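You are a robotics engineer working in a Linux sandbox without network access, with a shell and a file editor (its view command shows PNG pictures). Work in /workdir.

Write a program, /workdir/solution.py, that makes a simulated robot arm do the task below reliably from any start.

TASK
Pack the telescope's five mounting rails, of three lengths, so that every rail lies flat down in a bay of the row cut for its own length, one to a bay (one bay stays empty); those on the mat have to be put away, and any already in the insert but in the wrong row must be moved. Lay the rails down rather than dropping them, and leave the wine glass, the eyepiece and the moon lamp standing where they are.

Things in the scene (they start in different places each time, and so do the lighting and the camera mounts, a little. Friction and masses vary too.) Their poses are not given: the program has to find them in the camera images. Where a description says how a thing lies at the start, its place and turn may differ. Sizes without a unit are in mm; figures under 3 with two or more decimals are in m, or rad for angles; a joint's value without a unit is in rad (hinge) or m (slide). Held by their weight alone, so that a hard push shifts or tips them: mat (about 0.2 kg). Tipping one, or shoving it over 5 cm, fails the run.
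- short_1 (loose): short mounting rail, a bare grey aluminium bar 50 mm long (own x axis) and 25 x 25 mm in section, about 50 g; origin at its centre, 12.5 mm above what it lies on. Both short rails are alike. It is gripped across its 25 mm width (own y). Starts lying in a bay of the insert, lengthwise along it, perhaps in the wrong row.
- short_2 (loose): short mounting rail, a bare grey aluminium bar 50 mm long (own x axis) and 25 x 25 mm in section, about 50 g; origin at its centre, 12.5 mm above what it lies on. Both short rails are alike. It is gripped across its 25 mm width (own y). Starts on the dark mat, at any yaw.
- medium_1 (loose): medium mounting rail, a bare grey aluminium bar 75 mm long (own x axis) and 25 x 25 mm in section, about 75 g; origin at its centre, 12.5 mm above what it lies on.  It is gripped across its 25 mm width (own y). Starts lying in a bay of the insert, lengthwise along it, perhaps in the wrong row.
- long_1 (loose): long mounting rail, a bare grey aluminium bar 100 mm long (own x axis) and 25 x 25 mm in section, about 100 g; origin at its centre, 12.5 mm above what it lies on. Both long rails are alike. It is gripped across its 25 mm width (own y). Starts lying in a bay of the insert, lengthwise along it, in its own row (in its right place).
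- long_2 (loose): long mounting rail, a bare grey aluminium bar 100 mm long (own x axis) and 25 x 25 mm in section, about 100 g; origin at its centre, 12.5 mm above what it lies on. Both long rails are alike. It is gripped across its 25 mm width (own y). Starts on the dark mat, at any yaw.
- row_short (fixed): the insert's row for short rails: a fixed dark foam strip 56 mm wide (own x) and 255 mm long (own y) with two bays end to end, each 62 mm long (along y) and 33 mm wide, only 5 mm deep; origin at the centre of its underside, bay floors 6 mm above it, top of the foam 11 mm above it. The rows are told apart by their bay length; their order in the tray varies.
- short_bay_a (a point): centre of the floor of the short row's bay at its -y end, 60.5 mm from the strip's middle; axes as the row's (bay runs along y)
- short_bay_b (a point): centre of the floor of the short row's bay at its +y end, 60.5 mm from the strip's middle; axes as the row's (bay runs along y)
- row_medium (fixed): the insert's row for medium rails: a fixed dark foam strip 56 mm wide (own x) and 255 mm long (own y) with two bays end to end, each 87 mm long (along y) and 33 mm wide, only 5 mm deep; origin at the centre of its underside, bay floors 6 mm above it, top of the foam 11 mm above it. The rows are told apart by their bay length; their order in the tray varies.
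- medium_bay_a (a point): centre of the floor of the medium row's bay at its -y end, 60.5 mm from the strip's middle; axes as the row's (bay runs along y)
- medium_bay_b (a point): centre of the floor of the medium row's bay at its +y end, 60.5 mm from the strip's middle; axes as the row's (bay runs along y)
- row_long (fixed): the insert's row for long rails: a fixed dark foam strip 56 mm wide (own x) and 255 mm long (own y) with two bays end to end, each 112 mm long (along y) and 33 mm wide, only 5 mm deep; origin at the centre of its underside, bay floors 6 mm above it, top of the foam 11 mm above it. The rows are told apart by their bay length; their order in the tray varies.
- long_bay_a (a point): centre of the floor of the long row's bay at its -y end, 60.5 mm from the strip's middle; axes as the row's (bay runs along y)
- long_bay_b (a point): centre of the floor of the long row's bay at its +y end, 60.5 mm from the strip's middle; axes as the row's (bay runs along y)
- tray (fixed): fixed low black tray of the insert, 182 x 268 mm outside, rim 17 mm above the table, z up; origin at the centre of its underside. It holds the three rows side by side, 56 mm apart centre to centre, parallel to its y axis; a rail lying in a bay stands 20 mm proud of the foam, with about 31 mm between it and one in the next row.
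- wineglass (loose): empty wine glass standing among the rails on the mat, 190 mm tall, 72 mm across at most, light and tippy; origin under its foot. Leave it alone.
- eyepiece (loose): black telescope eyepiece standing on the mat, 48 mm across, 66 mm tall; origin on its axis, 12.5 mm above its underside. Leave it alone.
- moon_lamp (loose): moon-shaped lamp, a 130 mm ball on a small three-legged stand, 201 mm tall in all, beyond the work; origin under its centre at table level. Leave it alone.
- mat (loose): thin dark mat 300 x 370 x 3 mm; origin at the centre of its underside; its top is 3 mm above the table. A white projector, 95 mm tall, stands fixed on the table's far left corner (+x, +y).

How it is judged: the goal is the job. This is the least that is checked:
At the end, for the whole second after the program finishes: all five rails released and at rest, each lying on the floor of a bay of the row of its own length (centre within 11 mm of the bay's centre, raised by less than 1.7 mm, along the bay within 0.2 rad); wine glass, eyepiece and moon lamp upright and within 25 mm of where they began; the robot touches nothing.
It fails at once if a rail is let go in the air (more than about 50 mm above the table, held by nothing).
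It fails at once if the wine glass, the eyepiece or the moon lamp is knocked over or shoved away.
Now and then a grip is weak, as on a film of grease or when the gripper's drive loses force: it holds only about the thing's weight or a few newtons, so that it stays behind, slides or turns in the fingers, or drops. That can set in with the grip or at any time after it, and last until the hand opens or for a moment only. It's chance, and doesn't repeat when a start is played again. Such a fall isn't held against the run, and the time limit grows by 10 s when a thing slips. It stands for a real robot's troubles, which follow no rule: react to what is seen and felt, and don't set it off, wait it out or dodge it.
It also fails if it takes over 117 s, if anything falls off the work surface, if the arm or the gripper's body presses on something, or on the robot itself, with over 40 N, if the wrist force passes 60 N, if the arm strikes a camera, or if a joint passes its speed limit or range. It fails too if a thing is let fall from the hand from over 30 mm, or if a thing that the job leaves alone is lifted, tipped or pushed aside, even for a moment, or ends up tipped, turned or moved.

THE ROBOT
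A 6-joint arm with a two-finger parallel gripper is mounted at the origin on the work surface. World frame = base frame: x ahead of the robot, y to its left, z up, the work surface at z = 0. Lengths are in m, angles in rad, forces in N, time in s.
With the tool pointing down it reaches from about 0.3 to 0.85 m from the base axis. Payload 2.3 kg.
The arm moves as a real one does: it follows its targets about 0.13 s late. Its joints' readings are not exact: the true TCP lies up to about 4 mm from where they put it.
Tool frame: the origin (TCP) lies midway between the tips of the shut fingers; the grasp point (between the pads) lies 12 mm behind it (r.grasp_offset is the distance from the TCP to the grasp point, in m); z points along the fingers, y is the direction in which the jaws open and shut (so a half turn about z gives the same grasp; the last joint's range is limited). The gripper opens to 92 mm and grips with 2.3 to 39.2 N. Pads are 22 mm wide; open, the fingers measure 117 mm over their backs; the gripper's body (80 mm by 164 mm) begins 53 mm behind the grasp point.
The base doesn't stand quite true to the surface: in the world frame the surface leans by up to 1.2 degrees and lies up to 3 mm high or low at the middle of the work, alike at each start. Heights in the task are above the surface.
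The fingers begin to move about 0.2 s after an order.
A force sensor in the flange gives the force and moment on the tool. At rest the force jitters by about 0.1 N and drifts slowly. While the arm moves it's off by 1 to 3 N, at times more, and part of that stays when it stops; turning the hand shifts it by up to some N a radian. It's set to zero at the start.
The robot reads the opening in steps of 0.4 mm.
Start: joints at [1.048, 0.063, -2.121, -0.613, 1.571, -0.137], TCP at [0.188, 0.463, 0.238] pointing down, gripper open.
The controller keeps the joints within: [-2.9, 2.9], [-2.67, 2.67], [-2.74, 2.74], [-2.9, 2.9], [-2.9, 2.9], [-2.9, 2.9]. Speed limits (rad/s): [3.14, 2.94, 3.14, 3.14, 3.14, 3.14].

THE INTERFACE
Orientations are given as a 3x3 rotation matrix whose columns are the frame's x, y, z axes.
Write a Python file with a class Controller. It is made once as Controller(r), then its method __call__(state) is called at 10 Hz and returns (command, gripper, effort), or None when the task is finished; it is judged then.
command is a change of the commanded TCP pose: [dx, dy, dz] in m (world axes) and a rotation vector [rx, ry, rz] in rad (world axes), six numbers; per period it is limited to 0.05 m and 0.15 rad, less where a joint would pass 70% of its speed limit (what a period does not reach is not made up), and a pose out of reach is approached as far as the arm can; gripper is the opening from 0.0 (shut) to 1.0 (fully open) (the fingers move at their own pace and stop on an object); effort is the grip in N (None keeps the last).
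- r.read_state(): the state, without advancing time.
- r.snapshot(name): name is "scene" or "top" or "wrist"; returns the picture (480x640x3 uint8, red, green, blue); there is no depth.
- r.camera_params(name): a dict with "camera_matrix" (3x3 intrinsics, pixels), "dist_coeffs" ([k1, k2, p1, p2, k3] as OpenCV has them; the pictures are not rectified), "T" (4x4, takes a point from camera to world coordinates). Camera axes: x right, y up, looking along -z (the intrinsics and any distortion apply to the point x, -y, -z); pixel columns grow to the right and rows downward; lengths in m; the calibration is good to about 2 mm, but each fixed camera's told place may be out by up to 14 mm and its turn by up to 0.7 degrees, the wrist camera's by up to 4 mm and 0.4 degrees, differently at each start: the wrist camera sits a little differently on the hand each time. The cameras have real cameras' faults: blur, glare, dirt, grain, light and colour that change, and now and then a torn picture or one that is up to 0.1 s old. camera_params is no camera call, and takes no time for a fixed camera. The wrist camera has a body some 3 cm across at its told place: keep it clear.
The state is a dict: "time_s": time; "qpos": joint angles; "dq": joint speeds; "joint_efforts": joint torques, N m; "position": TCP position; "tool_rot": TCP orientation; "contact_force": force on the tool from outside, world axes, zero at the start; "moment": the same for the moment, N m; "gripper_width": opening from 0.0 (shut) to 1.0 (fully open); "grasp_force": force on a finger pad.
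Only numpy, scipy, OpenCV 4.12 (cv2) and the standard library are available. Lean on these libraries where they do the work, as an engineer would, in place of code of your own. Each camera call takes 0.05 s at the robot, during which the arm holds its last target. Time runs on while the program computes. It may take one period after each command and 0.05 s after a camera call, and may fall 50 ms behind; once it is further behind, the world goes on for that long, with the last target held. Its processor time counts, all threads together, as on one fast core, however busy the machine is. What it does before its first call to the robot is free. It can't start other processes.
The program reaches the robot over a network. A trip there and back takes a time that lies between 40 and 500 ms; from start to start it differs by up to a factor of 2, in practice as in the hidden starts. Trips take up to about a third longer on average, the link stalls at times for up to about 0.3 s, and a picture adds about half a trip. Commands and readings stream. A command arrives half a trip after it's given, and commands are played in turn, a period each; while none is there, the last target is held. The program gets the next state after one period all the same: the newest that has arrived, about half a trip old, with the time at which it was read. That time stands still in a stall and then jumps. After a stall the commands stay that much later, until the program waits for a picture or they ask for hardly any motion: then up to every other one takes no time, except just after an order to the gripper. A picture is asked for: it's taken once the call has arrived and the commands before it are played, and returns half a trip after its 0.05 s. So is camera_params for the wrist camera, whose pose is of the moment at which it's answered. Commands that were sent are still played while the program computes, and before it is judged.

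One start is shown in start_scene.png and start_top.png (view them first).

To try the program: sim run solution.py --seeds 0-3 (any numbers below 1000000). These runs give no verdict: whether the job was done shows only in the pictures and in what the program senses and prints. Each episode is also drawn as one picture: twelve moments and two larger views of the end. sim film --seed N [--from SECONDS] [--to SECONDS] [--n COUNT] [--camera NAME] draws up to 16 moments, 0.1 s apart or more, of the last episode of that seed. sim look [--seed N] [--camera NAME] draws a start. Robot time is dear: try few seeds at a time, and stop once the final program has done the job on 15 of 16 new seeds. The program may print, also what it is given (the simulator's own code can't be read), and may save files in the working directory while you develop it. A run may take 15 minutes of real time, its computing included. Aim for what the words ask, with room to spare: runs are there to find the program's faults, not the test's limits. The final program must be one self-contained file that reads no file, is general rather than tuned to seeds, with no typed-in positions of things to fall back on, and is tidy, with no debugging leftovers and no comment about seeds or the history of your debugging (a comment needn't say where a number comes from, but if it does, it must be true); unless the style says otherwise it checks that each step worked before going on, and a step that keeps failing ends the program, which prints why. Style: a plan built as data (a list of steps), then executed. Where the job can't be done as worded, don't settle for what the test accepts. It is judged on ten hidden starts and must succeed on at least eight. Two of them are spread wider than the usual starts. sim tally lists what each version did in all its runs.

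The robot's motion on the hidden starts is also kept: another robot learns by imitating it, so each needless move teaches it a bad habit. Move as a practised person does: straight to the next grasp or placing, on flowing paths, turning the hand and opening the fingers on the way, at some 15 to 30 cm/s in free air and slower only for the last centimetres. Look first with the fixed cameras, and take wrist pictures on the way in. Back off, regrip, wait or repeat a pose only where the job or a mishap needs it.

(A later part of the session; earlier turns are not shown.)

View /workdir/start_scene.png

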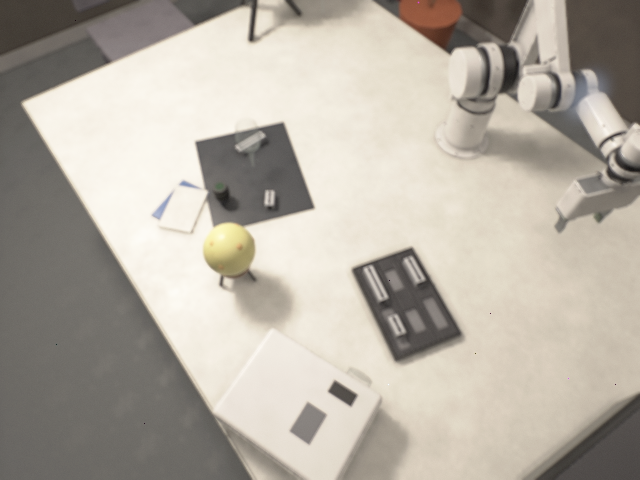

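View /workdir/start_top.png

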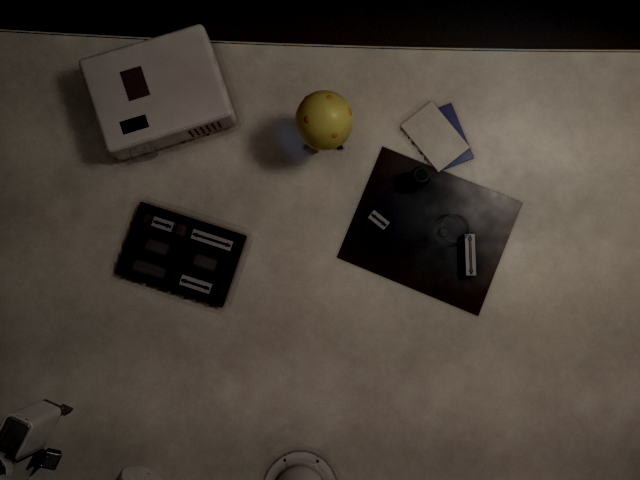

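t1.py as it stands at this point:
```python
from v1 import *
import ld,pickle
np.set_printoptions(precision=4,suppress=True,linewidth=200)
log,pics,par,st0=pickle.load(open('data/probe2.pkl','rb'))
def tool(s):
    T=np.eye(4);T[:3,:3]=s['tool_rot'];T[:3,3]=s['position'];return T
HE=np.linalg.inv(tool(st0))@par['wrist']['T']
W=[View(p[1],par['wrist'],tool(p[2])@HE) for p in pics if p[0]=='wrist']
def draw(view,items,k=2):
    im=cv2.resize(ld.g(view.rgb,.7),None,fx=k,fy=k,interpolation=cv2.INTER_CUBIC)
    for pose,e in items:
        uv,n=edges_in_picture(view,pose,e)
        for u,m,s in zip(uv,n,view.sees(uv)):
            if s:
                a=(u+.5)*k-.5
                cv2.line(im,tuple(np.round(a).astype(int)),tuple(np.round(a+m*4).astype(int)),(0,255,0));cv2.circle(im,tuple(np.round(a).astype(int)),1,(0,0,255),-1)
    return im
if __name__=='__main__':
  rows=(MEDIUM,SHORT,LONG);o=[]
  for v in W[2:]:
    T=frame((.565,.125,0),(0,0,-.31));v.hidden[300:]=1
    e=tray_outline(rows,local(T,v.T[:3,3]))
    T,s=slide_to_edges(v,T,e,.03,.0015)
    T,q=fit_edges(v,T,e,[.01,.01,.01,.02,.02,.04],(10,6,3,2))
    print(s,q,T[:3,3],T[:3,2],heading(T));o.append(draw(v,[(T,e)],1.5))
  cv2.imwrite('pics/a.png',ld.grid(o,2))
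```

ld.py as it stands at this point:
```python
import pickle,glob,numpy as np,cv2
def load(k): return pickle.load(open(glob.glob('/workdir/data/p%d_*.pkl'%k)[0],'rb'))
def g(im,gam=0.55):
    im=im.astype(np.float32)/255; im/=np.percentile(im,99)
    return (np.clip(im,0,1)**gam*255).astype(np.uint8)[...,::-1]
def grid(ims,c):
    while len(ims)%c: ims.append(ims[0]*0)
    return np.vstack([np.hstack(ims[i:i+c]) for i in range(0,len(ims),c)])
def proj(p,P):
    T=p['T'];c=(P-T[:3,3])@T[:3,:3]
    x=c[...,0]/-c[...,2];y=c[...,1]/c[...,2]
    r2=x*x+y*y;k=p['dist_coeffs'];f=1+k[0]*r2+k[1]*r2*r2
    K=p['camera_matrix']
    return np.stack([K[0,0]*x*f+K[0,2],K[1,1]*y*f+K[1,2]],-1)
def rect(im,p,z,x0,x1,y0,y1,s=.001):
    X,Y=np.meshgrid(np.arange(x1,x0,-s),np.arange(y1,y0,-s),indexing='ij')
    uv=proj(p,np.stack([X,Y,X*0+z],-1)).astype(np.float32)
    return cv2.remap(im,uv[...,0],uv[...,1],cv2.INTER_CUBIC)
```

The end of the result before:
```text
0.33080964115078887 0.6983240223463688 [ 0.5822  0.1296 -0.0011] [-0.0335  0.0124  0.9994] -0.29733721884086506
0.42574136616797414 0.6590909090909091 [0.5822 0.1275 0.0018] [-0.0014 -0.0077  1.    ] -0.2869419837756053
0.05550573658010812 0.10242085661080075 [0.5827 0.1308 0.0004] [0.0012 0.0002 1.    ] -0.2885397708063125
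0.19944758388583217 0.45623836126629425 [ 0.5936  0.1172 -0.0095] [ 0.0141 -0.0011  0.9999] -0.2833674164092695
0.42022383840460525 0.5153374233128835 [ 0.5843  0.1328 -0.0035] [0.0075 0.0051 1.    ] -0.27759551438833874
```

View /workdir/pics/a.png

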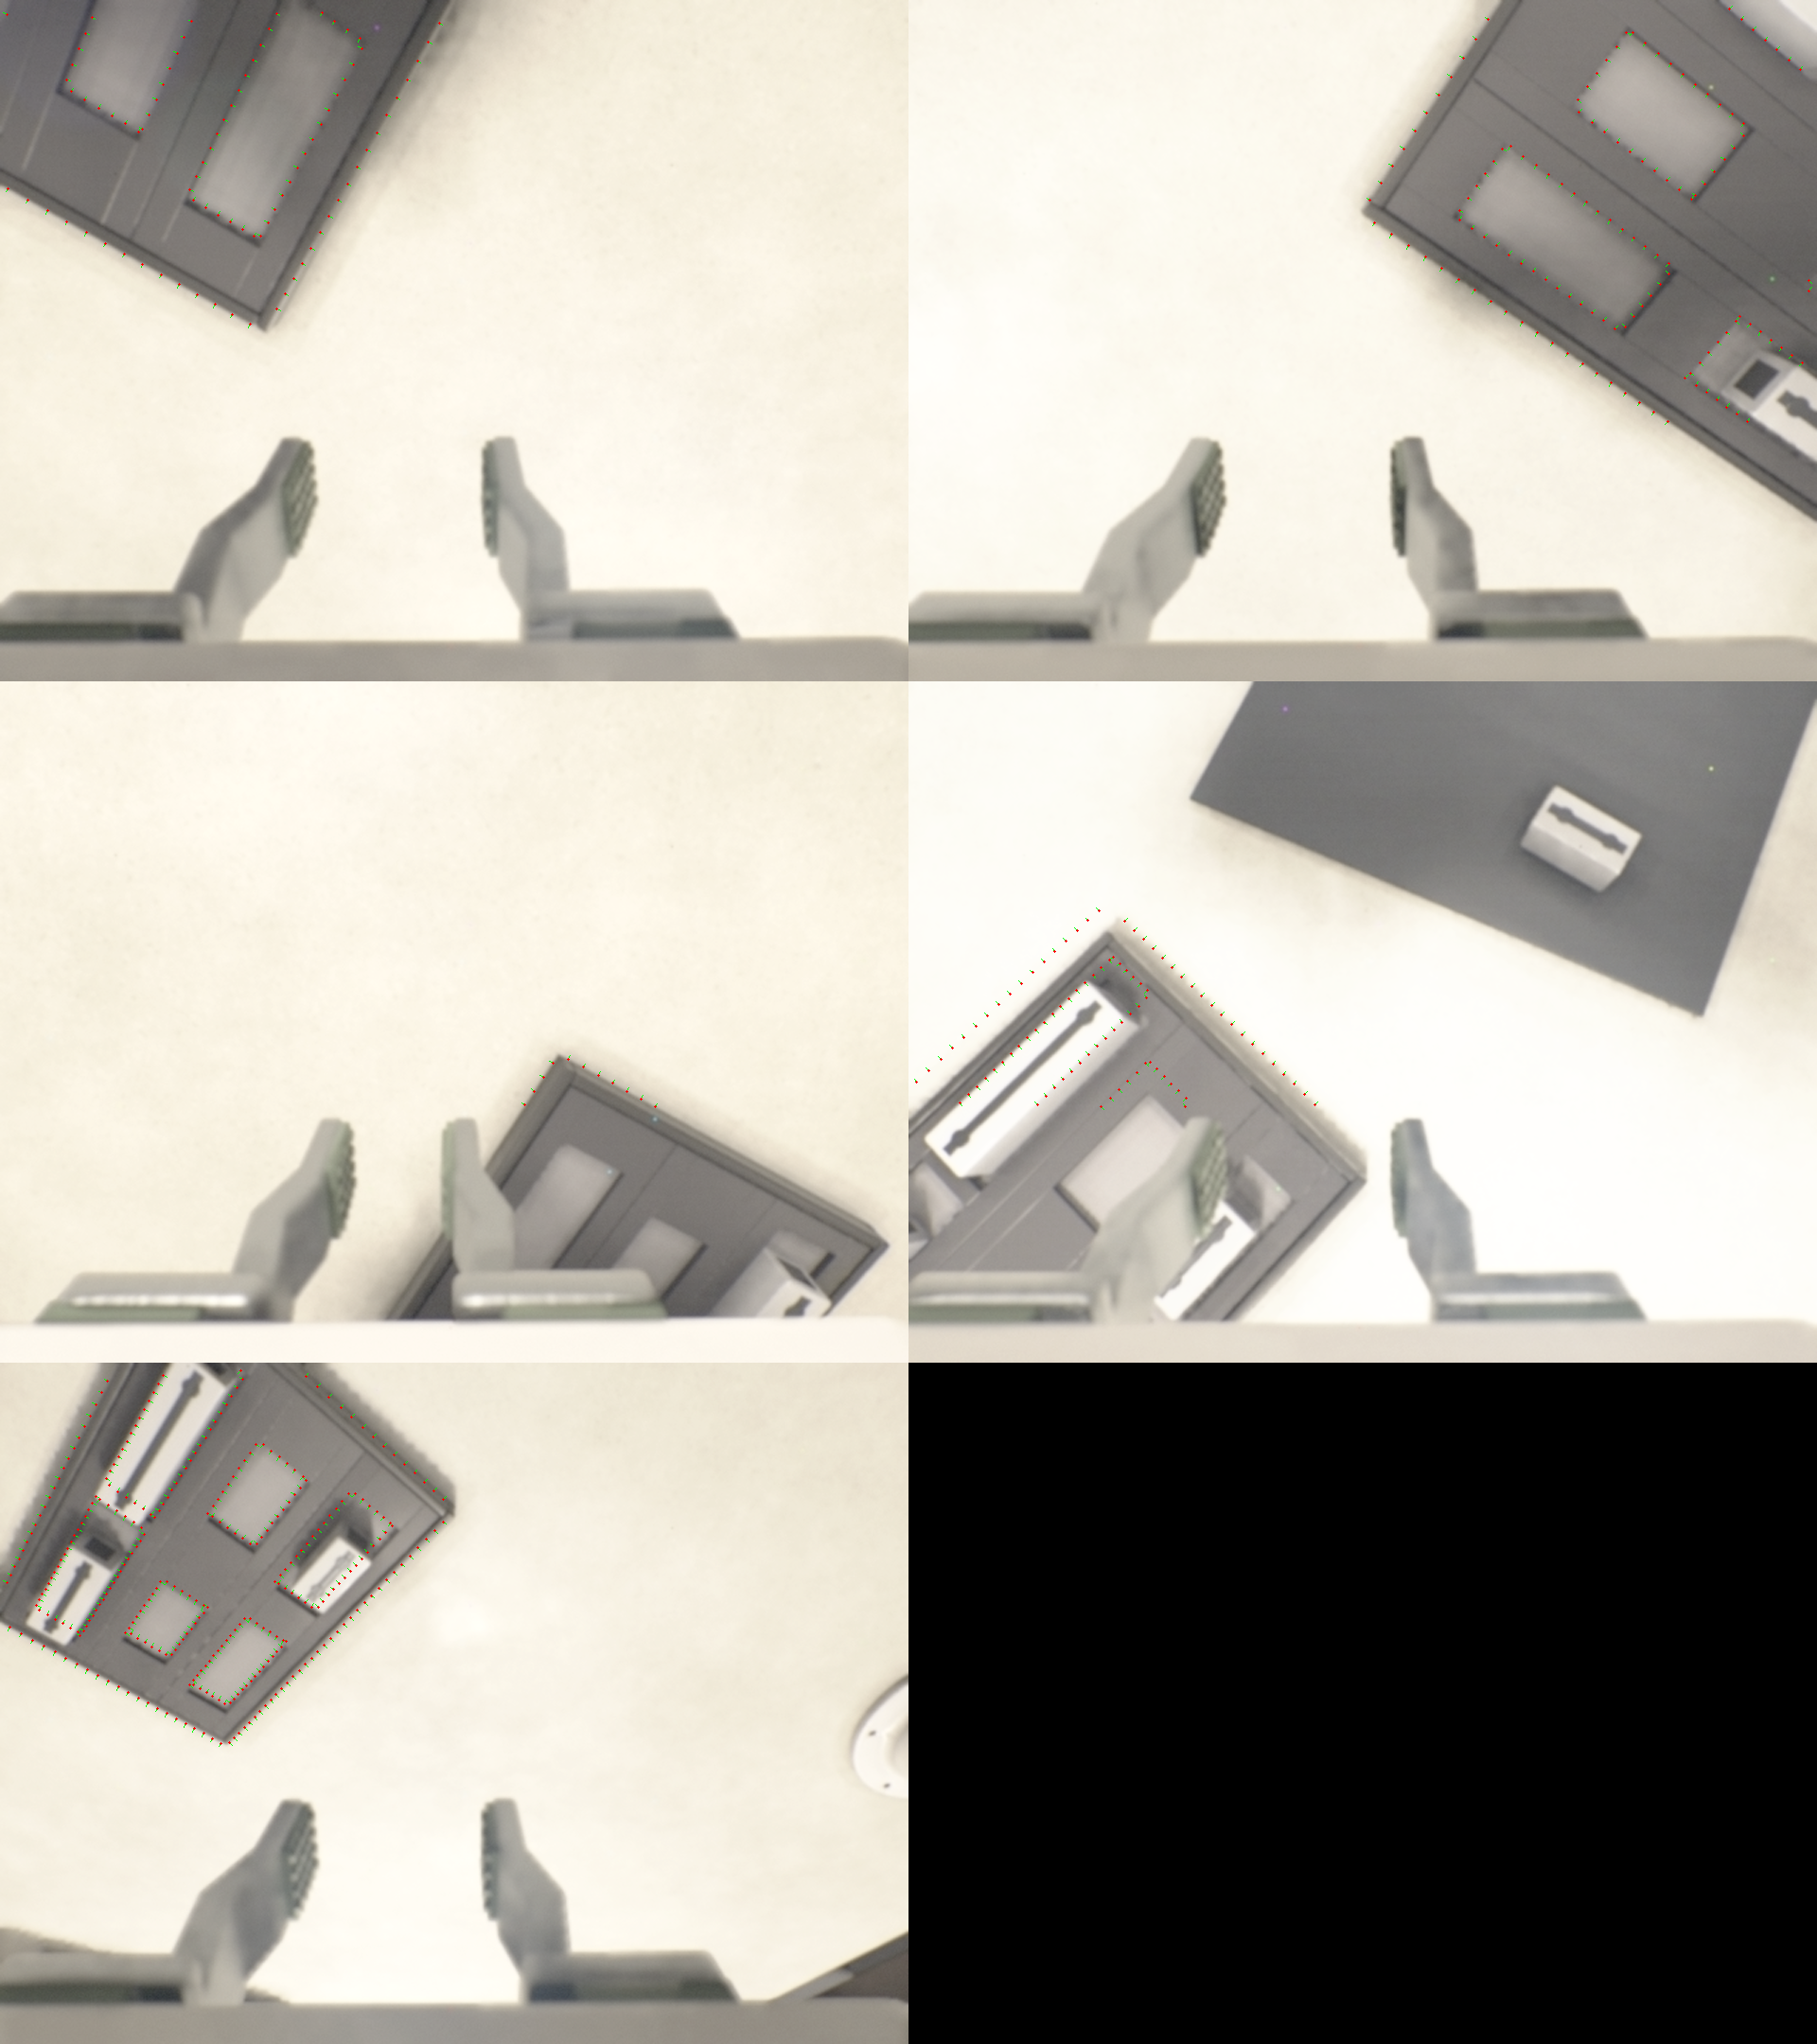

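```bash
cd /workdir; cat > t2.py <<'E'
from t1 import *
D=[ld.load(k) for k in range(14)]
V=[View(d['wrist'][0],d['wrist_p'],np.linalg.inv(tool(d['st']))@d['wrist_p']['T']) for d in D]
def lift(v,uv,axis,val):
    n=cv2.undistortPoints(np.array(uv,float).reshape(-1,1,2),v.K,v.dist)[:,0]
    d=np.c_[n[:,0],-n[:,1],-np.ones(len(n))]@v.T[:3,:3].T
    return v.T[:3,3]+d*((val-v.T[axis,3])/d[:,axis])[:,None]
L=lambda pts,o:[((x-o[0]+.5)/4-.5+o[1],(y-1200+.5)/4-.5+290) for x,y in pts]
v=V[1]
print(lift(v,L([(45,1705),(180,1530),(365,1405),(480,1273),(555,1278)],(0,20)),0,.011)*1000)
print(lift(v,L([(1235,1700),(1140,1530),(1020,1405),(957,1272),(875,1276)],(750,370)),0,.011)*1000)
print(lift(v,L([(585,1455),(495,1608),(470,1612),(435,1670),(300,1795)],(0,20)),0,-.011)*1000)
print(lift(v,L([(858,1445),(900,1605),(935,1610),(955,1665),(1050,1795)],(750,370)),0,-.011)*1000)
print(lift(v,[(320,450),(520,416)],2,-.076),lift(v,[(320,450),(520,416)],2,-.0645))
E
python3 t2.py
```

```text
[[ 11.     -54.6401 -63.2156]
 [ 11.     -56.4692 -44.9547]
 [ 11.     -50.8667 -27.7782]
 [ 11.     -50.7922  -4.132 ]
 [ 11.     -43.2779  -5.1127]]
[[ 11.      60.6763 -62.5072]
 [ 11.      60.4224 -44.6442]
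 [ 11.      56.0661 -27.5017]
 [ 11.      56.1595  -3.6908]
 [ 11.      48.2224  -4.4929]]
[[-11.     -44.3908  -0.8285]
 [-11.     -44.1445 -24.8837]
 [-11.     -46.1204 -25.4454]
 [-11.     -46.0238 -32.9511]
 [-11.     -50.3486 -46.9735]]
[[-11.      48.8114   1.2313]
 [-11.      48.269  -24.213 ]
 [-11.      51.1991 -24.9102]
 [-11.      51.3804 -32.0686]
 [-11.      55.3571 -46.712 ]]
[[ 0.013   0.0178 -0.076 ]
 [ 0.022   0.0605 -0.076 ]] [[ 0.0019  0.0178 -0.0645]
 [ 0.0122  0.067  -0.0645]]
```

```bash
cd /workdir; cat >> t2.py <<'E'
def fingers(p,gap=.046):
    xf,xb,t,kz,ez,tt,pad=p
    line=np.array([(xf,tt,-.058),(xf,tt,ez),(xf,t,kz),(xf,t,0),(xf,pad+.001,0),(xf-.002,pad,0),(-xb,pad,0),(-xb,pad,-.024)])+(0,gap,0)
    seg=np.delete(np.stack([line[:-1],line[1:]],1),4,0)
    return np.concatenate([outline(seg[:,::-1],.0015,.001),outline(seg*(1,-1,1),.0015,.001)])
p=np.array([.011,.011,.0073,-.0235,-.041,.0125,.0003])
for it in range(1):
  e=fingers(p);o=[];X=[];Rs=[]
  for v in V:
    best=max((slide_to_edges(v,frame((0,0,z)),e,.007,.0007) for z in(-.004,-.002,0,.002,.004)),key=lambda a:a[1])
    T,q=fit_edges(v,best[0],e,[.003,.003,.003,.004,.004,.004],(4,3,2))
    X.append(np.r_[T[:3,3]*1000,np.degrees(Rotation.from_matrix(T[:3,:3]).as_rotvec()),q,best[1]]);print(X[-1])
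    o.append(draw(v,[(T,e)],2)[560:920,0:1100])
  print(np.mean(X,0),np.std(X,0))
cv2.imwrite('pics/a.png',ld.grid(o[:8],2))
E
python3 t2.py | tail -15
```

View /workdir/pics/a.png

```text
[ 0.8352 -1.5381 -1.3381  0.3227 -0.1039 -0.1141  0.7847  0.6921]
[ 0.0116  2.1606 -2.1166  0.1461  0.0025 -0.072   0.7083  0.557 ]
[-0.4997  1.6581  0.1906  0.1093 -0.0778  0.037   0.8056  0.6787]
[ 2.7391  1.2098 -2.4482  0.2961 -0.1205 -0.1316  0.8542  0.694 ]
[ 2.9894  1.2719  2.2558  0.2943 -0.0727 -0.1467  0.8611  0.7214]
[ 5.1537  1.9376  1.5705  0.183  -0.0335 -0.0216  0.7847  0.6273]
[ 2.424   2.3236 -3.5764  0.3133 -0.0936 -0.1328  0.8403  0.736 ]
[ 2.2012  0.0698 -1.4098  0.3221 -0.1383 -0.1281  0.8194  0.6904]
[ 1.6295 -0.2917 -1.5125  0.1515 -0.0905  0.0334  0.8125  0.698 ]
[ 2.5921  2.8703 -1.862   0.056   0.0525 -0.0275  0.7014  0.5147]
[ 0.1664 -1.3313  0.6258  0.3721 -0.0625 -0.1037  0.8194  0.721 ]
[-0.7703  2.3536  0.6479  0.0906 -0.0921  0.0415  0.8125  0.7459]
[ 3.9164  0.6622 -3.0971  0.3261 -0.1017 -0.0635  0.75    0.6805]
[ 2.4624  3.1178 -2.0942  0.1366 -0.0047  0.0002  0.7986  0.6984]
[ 1.8465  1.1767 -1.0117  0.2228 -0.0669 -0.0593  0.7966  0.6754] [1.6547 1.4251 1.7081 0.1034 0.0512 0.0666 0.0465 0.0638]
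```

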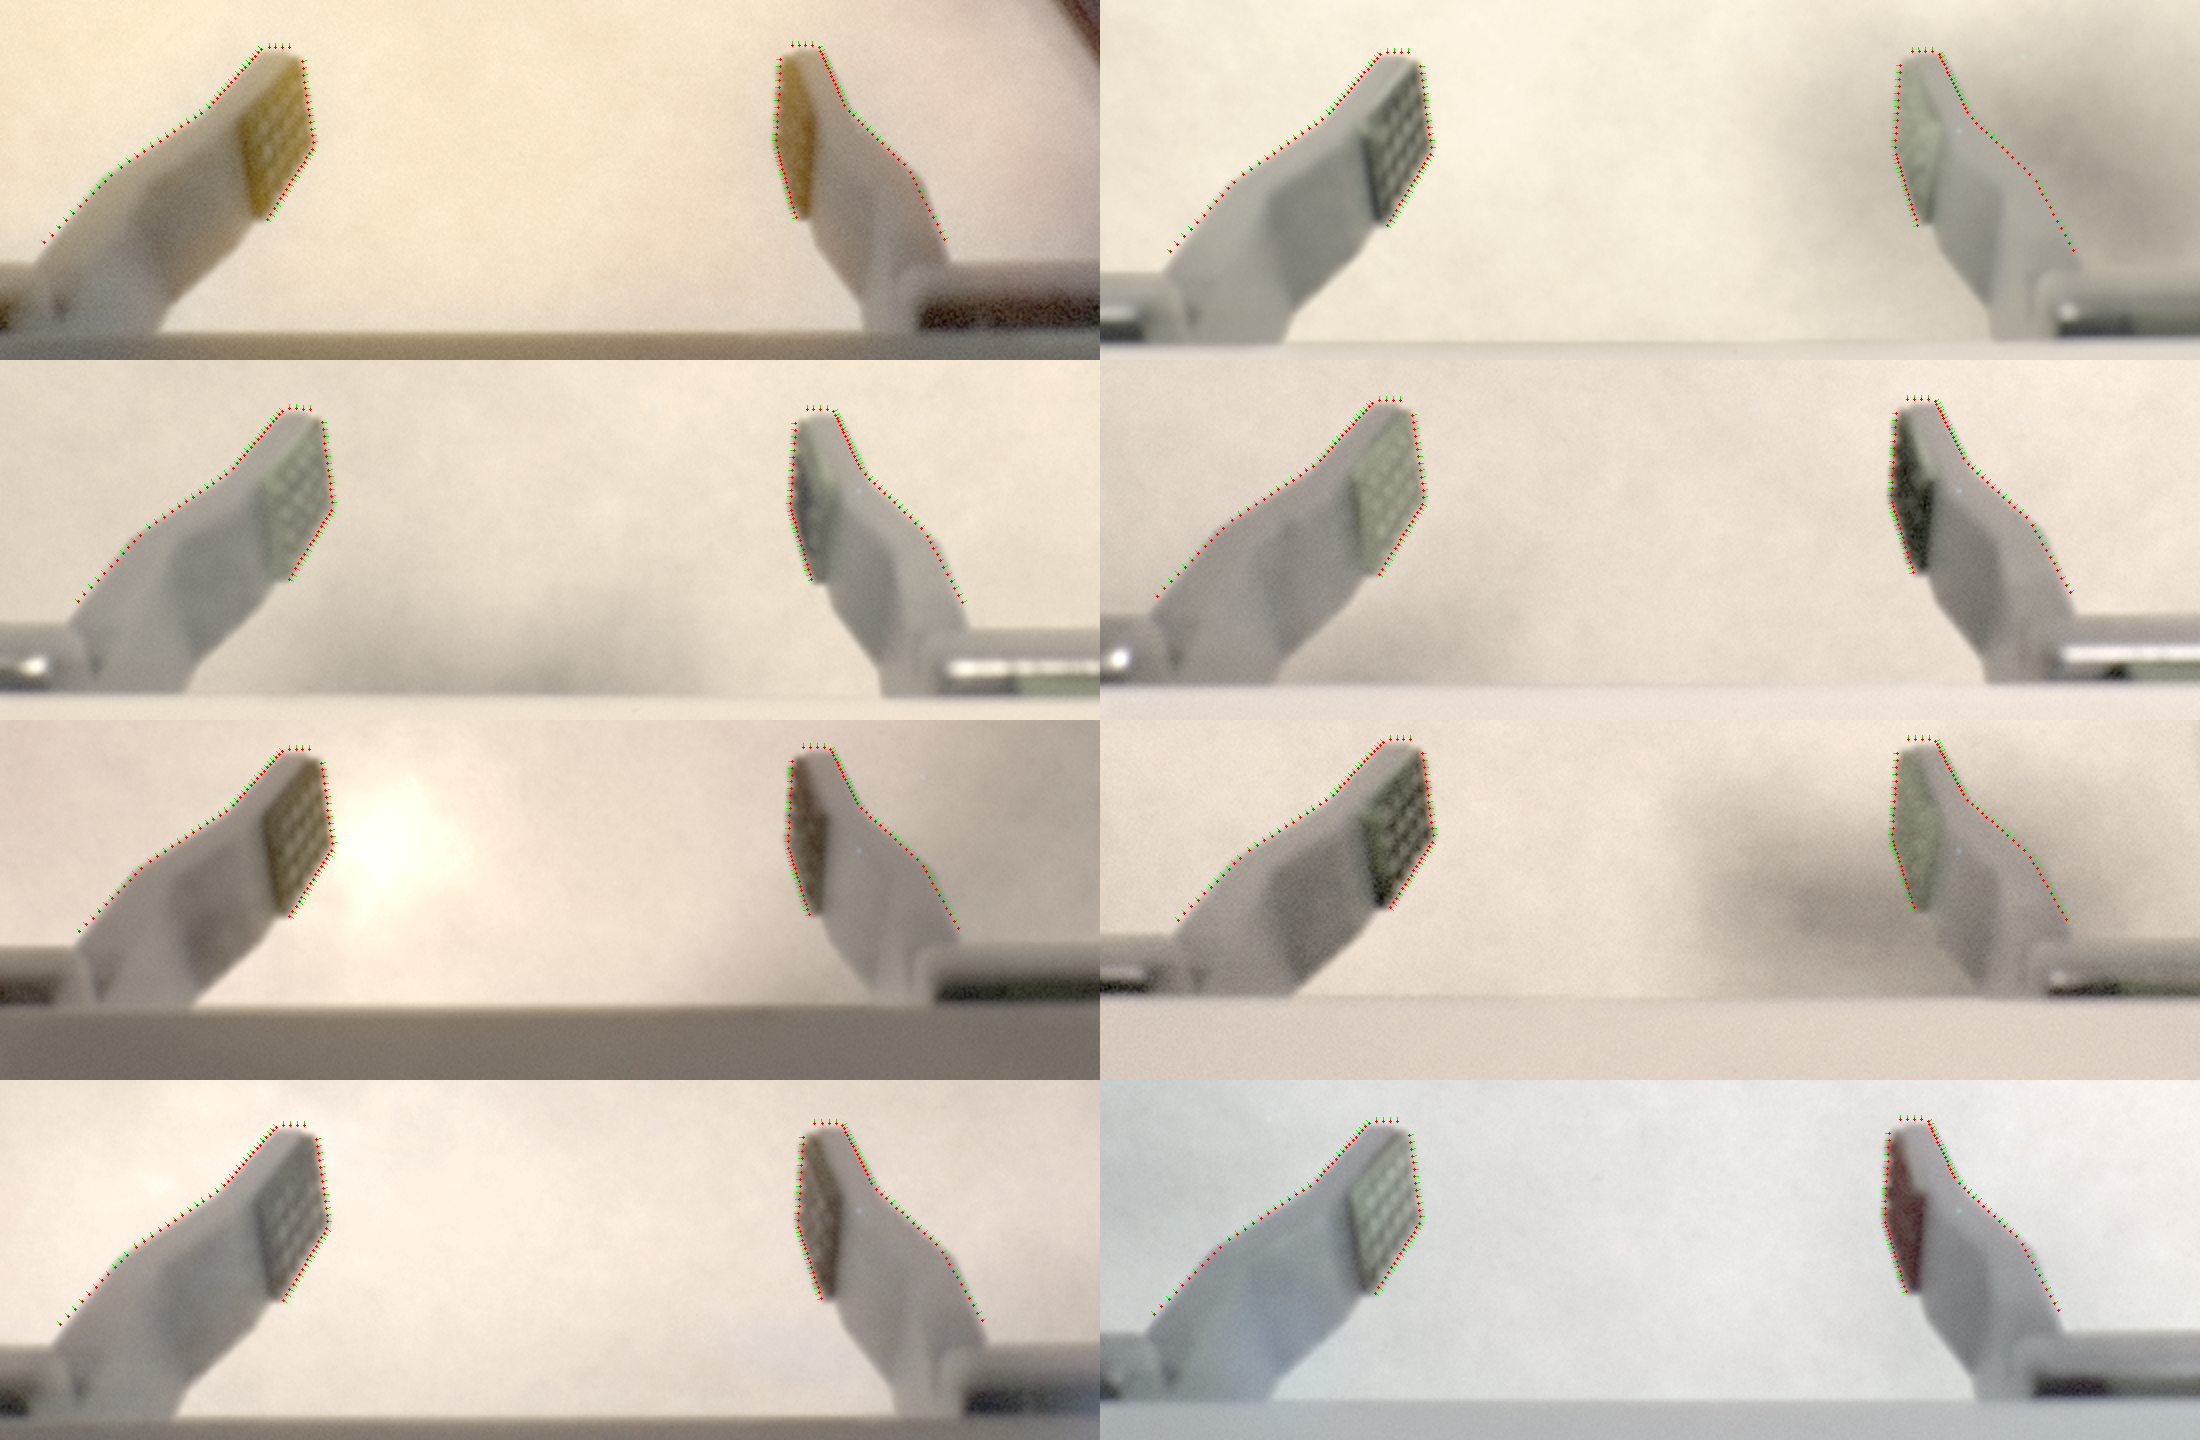

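```bash
cd /workdir; cat > v2.py <<'E'


# ---------------------------------------------------------------- the survey from above

WORK_CENTRE = np.array([np.mean(WORK_X), np.mean(WORK_Y)])
WORK_HALF = np.array([np.ptp(WORK_X), np.ptp(WORK_Y)]) / 2


def turned_maps(view, z, step, angles):
    """The work area at height z, turned by each angle: (map, function from its cell to a pose)."""
    flat, _ = view.plan_view(frame((*WORK_CENTRE, z)), WORK_HALF, step)
    middle = (np.array(flat.shape) - 1) / 2
    for angle in angles:
        turn = frame((0, 0, 0), (0, 0, angle))[:2, :2]
        half = np.ceil(np.abs(turn.T) @ middle)
        warp = np.c_[turn, middle - turn @ half]
        size = (2 * half + 1).astype(int)
        turned = cv2.warpAffine(flat, warp[::-1][:, [1, 0, 2]], tuple(size[::-1]),
                                flags=cv2.INTER_LINEAR | cv2.WARP_INVERSE_MAP, borderMode=cv2.BORDER_REPLICATE)

        def pose_at(cell, z, turn=turn, half=half, angle=angle):
            return frame((*(WORK_CENTRE + turn @ (cell - half) * step), z), (0, 0, angle))

        yield turned, pose_at


def find_dark_rectangles(view, halves, step=0.005):
    """The best pose on the table for a dark rectangle of each given half size."""
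    best = [(-np.inf, None)] * len(halves)
    for image, pose_at in turned_maps(view, 0.008, step, np.radians(np.arange(-90, 90, 3))):
        steps = []
        for axis in (0, 1):
            ahead, behind = np.roll(image, -2, axis), np.roll(image, 2, axis)
            steps.append((ahead - behind) / (np.abs(ahead - behind) + 2 + 0.15 * (ahead + behind)))
        for i, half in enumerate(halves):
            a, b = np.round(np.divide(half, step)).astype(int)
            along_y, along_x = cv2.blur(steps[0], (2 * b + 1, 1)), cv2.blur(steps[1], (1, 2 * a + 1))
            score = np.roll(along_y, -a, 0) - np.roll(along_y, a, 0) + np.roll(along_x, -b, 1) - np.roll(along_x, b, 1)
            _, top, _, cell = cv2.minMaxLoc(score)
            if top > best[i][0]:
                best[i] = top, pose_at(np.array(cell[::-1]), 0.0)
    return [pose for _, pose in best]


def rail_template(length, step, border):
    """A rail's top face on a dark ground, rows along its length."""
    x, y = (np.abs(np.arange(-round(h / step) * 4 - 1.5, round(h / step) * 4 + 2) * step / 4)
            for h in rail_half(length)[:2] + border)
    x, y = x[:, None], y[None, :]
    face = (x < length / 2) & (y < SECTION / 2)
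    slot = (x < length / 2 - SLOT_INSET) & (y < SLOT_HALF)
    holes = np.hypot(x - length / 2 + HOLE_INSET, y) < HOLE_RADIUS
    fine = cv2.GaussianBlur((face & ~slot & ~holes).astype(np.float32), (0, 0), 0.0012 / step * 4)
    return cv2.resize(fine, None, fx=0.25, fy=0.25, interpolation=cv2.INTER_AREA)


def slot_candidates(view, count, step=0.0025):
    """Poses at which a dark line runs between two bright strips, the clearest first."""
    found = []
    for image, pose_at in turned_maps(view, 0.03, step, np.radians(np.arange(-90, 90, 11.25))):
        strip = cv2.blur(image, (1, 13))
        shoulder = np.minimum(np.roll(strip, 3, 1), np.roll(strip, -3, 1))
        score = (shoulder - strip) / (shoulder + 20)
        peaks = np.argwhere((score > 0.04) & (score == cv2.dilate(score, np.ones((21, 9), np.uint8))))
        values = score[tuple(peaks.T)]
        found += [(values[i], pose_at(peaks[i], 0.03)) for i in np.argsort(-values)[:count]]
    poses = []
    for _, pose in sorted(found, key=lambda item: -item[0]):
        if all(np.linalg.norm(pose[:2, 3] - other[:2, 3]) > 0.025 for other in poses):
            poses.append(pose)
    return poses[:count]


def find_rails(view, step=0.0015):
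    """Rails lying slot up, as (match, length, pose of the top face), the best match first."""
    templates = {length: [rail_template(length, step, border) for border in (-step, 3 * step)] for length in NAMES}
    matches = []
    for candidate in slot_candidates(view, 24):
        best = (-1.0,)
        for turn in np.radians(np.arange(-9, 10, 3)):
            T = candidate @ frame((0, 0, 0), (0, 0, turn))
            patch, points = view.plan_view(T, (0.095, 0.024), step)
            for length, (bare, framed) in templates.items():
                score = (cv2.matchTemplate(patch[4:-4, 4:-4], bare, cv2.TM_CCOEFF_NORMED)
                         + 0.5 * np.maximum(cv2.matchTemplate(patch, framed, cv2.TM_CCOEFF_NORMED), 0.3))
                _, top, _, (col, row) = cv2.minMaxLoc(score)
                top = top / 1.5 + length
                if top > best[0]:
                    T[:3, 3] = points[row + framed.shape[0] // 2, col + framed.shape[1] // 2]
                    best = top, length, T.copy()
        matches.append(best)
    rails = []
    for match, length, T in sorted(matches, key=lambda item: -item[0]):
        if all((np.abs(local(U, T[:3, 3])[:2]) > rail_half(other)[:2] + 0.005).any() for _, other, U in rails):
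            rails.append((match, length, T))
    return rails


def ring_response(image, radius):
    """Mean inward step of a map around a circle (radius in cells) about each cell."""
    ticks = np.arange(-round(radius) - 3, round(radius) + 4, dtype=np.float32)
    x, y = np.meshgrid(ticks, ticks)
    r = np.hypot(x, y) + 1e-6
    ring = np.exp(-0.5 * (r - radius) ** 2)
    gx, gy = cv2.Sobel(image, -1, 1, 0), cv2.Sobel(image, -1, 0, 1)
    size = np.hypot(gx, gy)
    size += 3 * np.median(size) + 2
    return -sum(cv2.filter2D(g / size, -1, (ring * d / r / ring.sum()).astype(np.float32)) for g, d in ((gx, x), (gy, y)))


def find_round(views, area, half, rings, step):
    """Where in an area upright circles (height, radius, colour weights) show best; and how well."""
    score = 0
    for view in views:
        for z, radius, colour in rings:
            image = cv2.GaussianBlur(view.rgb @ np.float32(colour), (0, 0), 1.0)
            flat, points = view.plan_view(area @ frame((0, 0, z)), half, step, image)
            score = score + ring_response(flat, radius / step)
    _, top, _, (col, row) = cv2.minMaxLoc(score)
    return points[row, col, :2], top / (len(views) * len(rings)), score
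E
cat v1.py v2.py > v.py
cat > t3.py <<'E'
from v import *
import ld,time
np.set_printoptions(precision=3,suppress=True,linewidth=200)
o=[]
for k in range(14):
    d=ld.load(k);t=time.time()
    v=View(d['top'][0],d['top_p']);sc=View(d['scene'][0],d['scene_p'])
    tray,mat=find_dark_rectangles(v,[TRAY_HALF,MAT_HALF]);t1=time.time()
    R=find_rails(v);t2=time.time()
    G=(1/3,1/3,1/3);GR=(-.5,1,-.5);Y=(.5,.5,-1)
    gl=find_round([v],mat,MAT_HALF,[(.135,.036,G),(.19,.031,G)],.002)
    ey=find_round([v],mat,np.add(MAT_HALF,.02),[(.069,.015,GR)],.002)
    la=find_round([v],frame((*WORK_CENTRE+(.1,0),0)),WORK_HALF,[(.136,.065,Y)],.004)
    def second(r,ex):
        s=r[2].copy();_,_,_,c=cv2.minMaxLoc(s);m=s.max();cv2.circle(s,c,ex,0,-1);return s.max()/m
    print(k,'%.2f %.2f %.2f'%(t1-t,t2-t1,time.time()-t2),[(round(a,2),b) for a,b,_ in R[:7]])
    print('    glass',local(mat,[*gl[0],0])[:2],'%.2f %.2f'%(gl[1],second(gl,12)),'eye %.2f %.2f lamp %.2f %.2f'%(ey[1],second(ey,10),la[1],second(la,10)),la[0], 'diff',np.abs(d['top'][0].astype(float)-d['top'][1]).mean(axis=(1,2)).max().round(1))
    im=ld.g(d['top'][0],.6).copy()
    for T,h in [(tray,TRAY_HALF),(mat,MAT_HALF)]+[(T,(l/2,.0125)) for _,l,T in R[:5]]:
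        cv2.polylines(im,[np.round(v.project(apply(T,np.array([(1,1,0),(1,-1,0),(-1,-1,0),(-1,1,0)])*(*h,0)))*8).astype(np.int32)],True,(0,0,255),1,cv2.LINE_AA,3)
    a=np.linspace(0,6.28,24)
    for c,z,r in((gl[0],.135,.036),(gl[0],.19,.031),(ey[0],.069,.024),(la[0],.136,.065)):
        for u in v.project(np.c_[c[0]+r*np.cos(a),c[1]+r*np.sin(a),a*0+z]): im[int(round(u[1])),int(round(u[0]))]=(255,0,255)
    o.append(cv2.resize(im[70:400,80:560],None,fx=1.35,fy=1.35))
cv2.imwrite('pics/a.png',ld.grid(o,3))
E
python3 t3.py
```

View /workdir/pics/a.png

```text
0 0.10 0.38 0.03 [(1.0, 0.1), (1.0, 0.075), (0.99, 0.1), (0.94, 0.05), (0.93, 0.05), (0.63, 0.05), (0.54, 0.05)]
    glass [-0.002 -0.016] 0.51 0.47 eye 0.78 0.53 lamp 0.92 0.41 [0.746 0.096] diff 0.9
1 0.08 0.36 0.03 [(1.01, 0.075), (0.97, 0.05), (0.97, 0.1), (0.95, 0.05), (0.62, 0.05), (0.6, 0.05), (0.57, 0.1)]
    glass [-0.006 -0.01 ] 0.51 0.55 eye 0.85 0.46 lamp 0.91 0.35 [0.842 0.068] diff 0.7
2 0.08 0.36 0.03 [(1.07, 0.1), (1.06, 0.1), (1.02, 0.075), (0.98, 0.05), (0.96, 0.05), (0.61, 0.05), (0.6, 0.05)]
    glass [-0.002 -0.006] 0.42 0.52 eye 0.26 0.95 lamp 0.72 0.35 [0.814 0.084] diff 5.8
3 0.08 0.36 0.03 [(1.04, 0.1), (1.02, 0.075), (1.02, 0.1), (0.99, 0.05), (0.98, 0.05), (0.6, 0.05), (0.57, 0.05)]
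    glass [ 0.004 -0.008] 0.48 0.68 eye 0.65 0.60 lamp 0.77 0.56 [0.838 0.068] diff 2.4
4 0.08 0.36 0.03 [(1.04, 0.1), (1.03, 0.1), (1.01, 0.075), (0.97, 0.05), (0.96, 0.05), (0.62, 0.1), (0.61, 0.05)]
    glass [-0.012 -0.01 ] 0.49 0.42 eye 0.76 0.59 lamp 0.89 0.46 [0.798 0.076] diff 4.4
5 0.09 0.38 0.03 [(1.07, 0.1), (1.06, 0.1), (1.0, 0.075), (0.97, 0.05), (0.64, 0.05), (0.62, 0.05), (0.61, 0.1)]
    glass [-0.008 -0.014] 0.52 0.41 eye 0.78 0.50 lamp 0.93 0.41 [ 0.834 -0.008] diff 0.7
6 0.09 0.37 0.03 [(1.05, 0.1), (1.02, 0.075), (1.01, 0.1), (0.99, 0.05), (0.97, 0.05), (0.81, 0.1), (0.61, 0.05)]
    glass [-0.012 -0.002] 0.31 0.88 eye 0.49 0.48 lamp 0.73 0.34 [0.83 0.1 ] diff 6.4
7 0.09 0.37 0.03 [(1.05, 0.1), (1.05, 0.1), (1.02, 0.075), (0.99, 0.05), (0.96, 0.05), (0.62, 0.05), (0.62, 0.05)]
    glass [-0.004 -0.   ] 0.52 0.47 eye 0.84 0.49 lamp 0.88 0.40 [ 0.846 -0.036] diff 3.6
8 0.09 0.38 0.03 [(1.05, 0.1), (1.04, 0.1), (1.01, 0.075), (0.99, 0.05), (0.97, 0.05), (0.82, 0.05), (0.81, 0.1)]
    glass [-0.084 -0.166] 0.37 0.96 eye 0.41 0.84 lamp 0.78 0.51 [0.774 0.004] diff 16.3
9 0.08 0.37 0.03 [(1.04, 0.1), (1.0, 0.1), (0.99, 0.075), (0.98, 0.05), (0.94, 0.05), (0.64, 0.05), (0.63, 0.1)]
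    glass [-0.004 -0.016] 0.40 0.47 eye 0.43 0.68 lamp 0.50 0.88 [ 0.866 -0.016] diff 21.6
10 0.08 0.37 0.03 [(1.03, 0.1), (1.0, 0.075), (1.0, 0.1), (0.98, 0.05), (0.96, 0.05), (0.63, 0.05), (0.61, 0.05)]
    glass [-0.008 -0.016] 0.50 0.53 eye 0.71 0.40 lamp 0.86 0.44 [0.79  0.096] diff 2.7
11 0.09 0.37 0.03 [(1.02, 0.1), (0.99, 0.1), (0.98, 0.05), (0.96, 0.075), (0.6, 0.1), (0.6, 0.05), (0.6, 0.05)]
    glass [-0.008 -0.01 ] 0.44 0.62 eye 0.80 0.62 lamp 0.75 0.58 [ 0.826 -0.052] diff 7.0
12 0.08 0.37 0.03 [(1.06, 0.1), (1.04, 0.075), (0.99, 0.05), (0.98, 0.05), (0.63, 0.05), (0.61, 0.05), (0.58, 0.1)]
    glass [-0.012 -0.006] 0.43 0.50 eye 0.79 0.36 lamp 0.86 0.32 [ 0.822 -0.024] diff 2.4
13 0.09 0.38 0.03 [(1.01, 0.1), (0.97, 0.05), (0.96, 0.075), (0.92, 0.05), (0.73, 0.1), (0.71, 0.1), (0.65, 0.075)]
    glass [-0.004 -0.012] 0.39 0.46 eye 0.42 0.57 lamp 0.71 0.33 [0.786 0.004] diff 7.4
```

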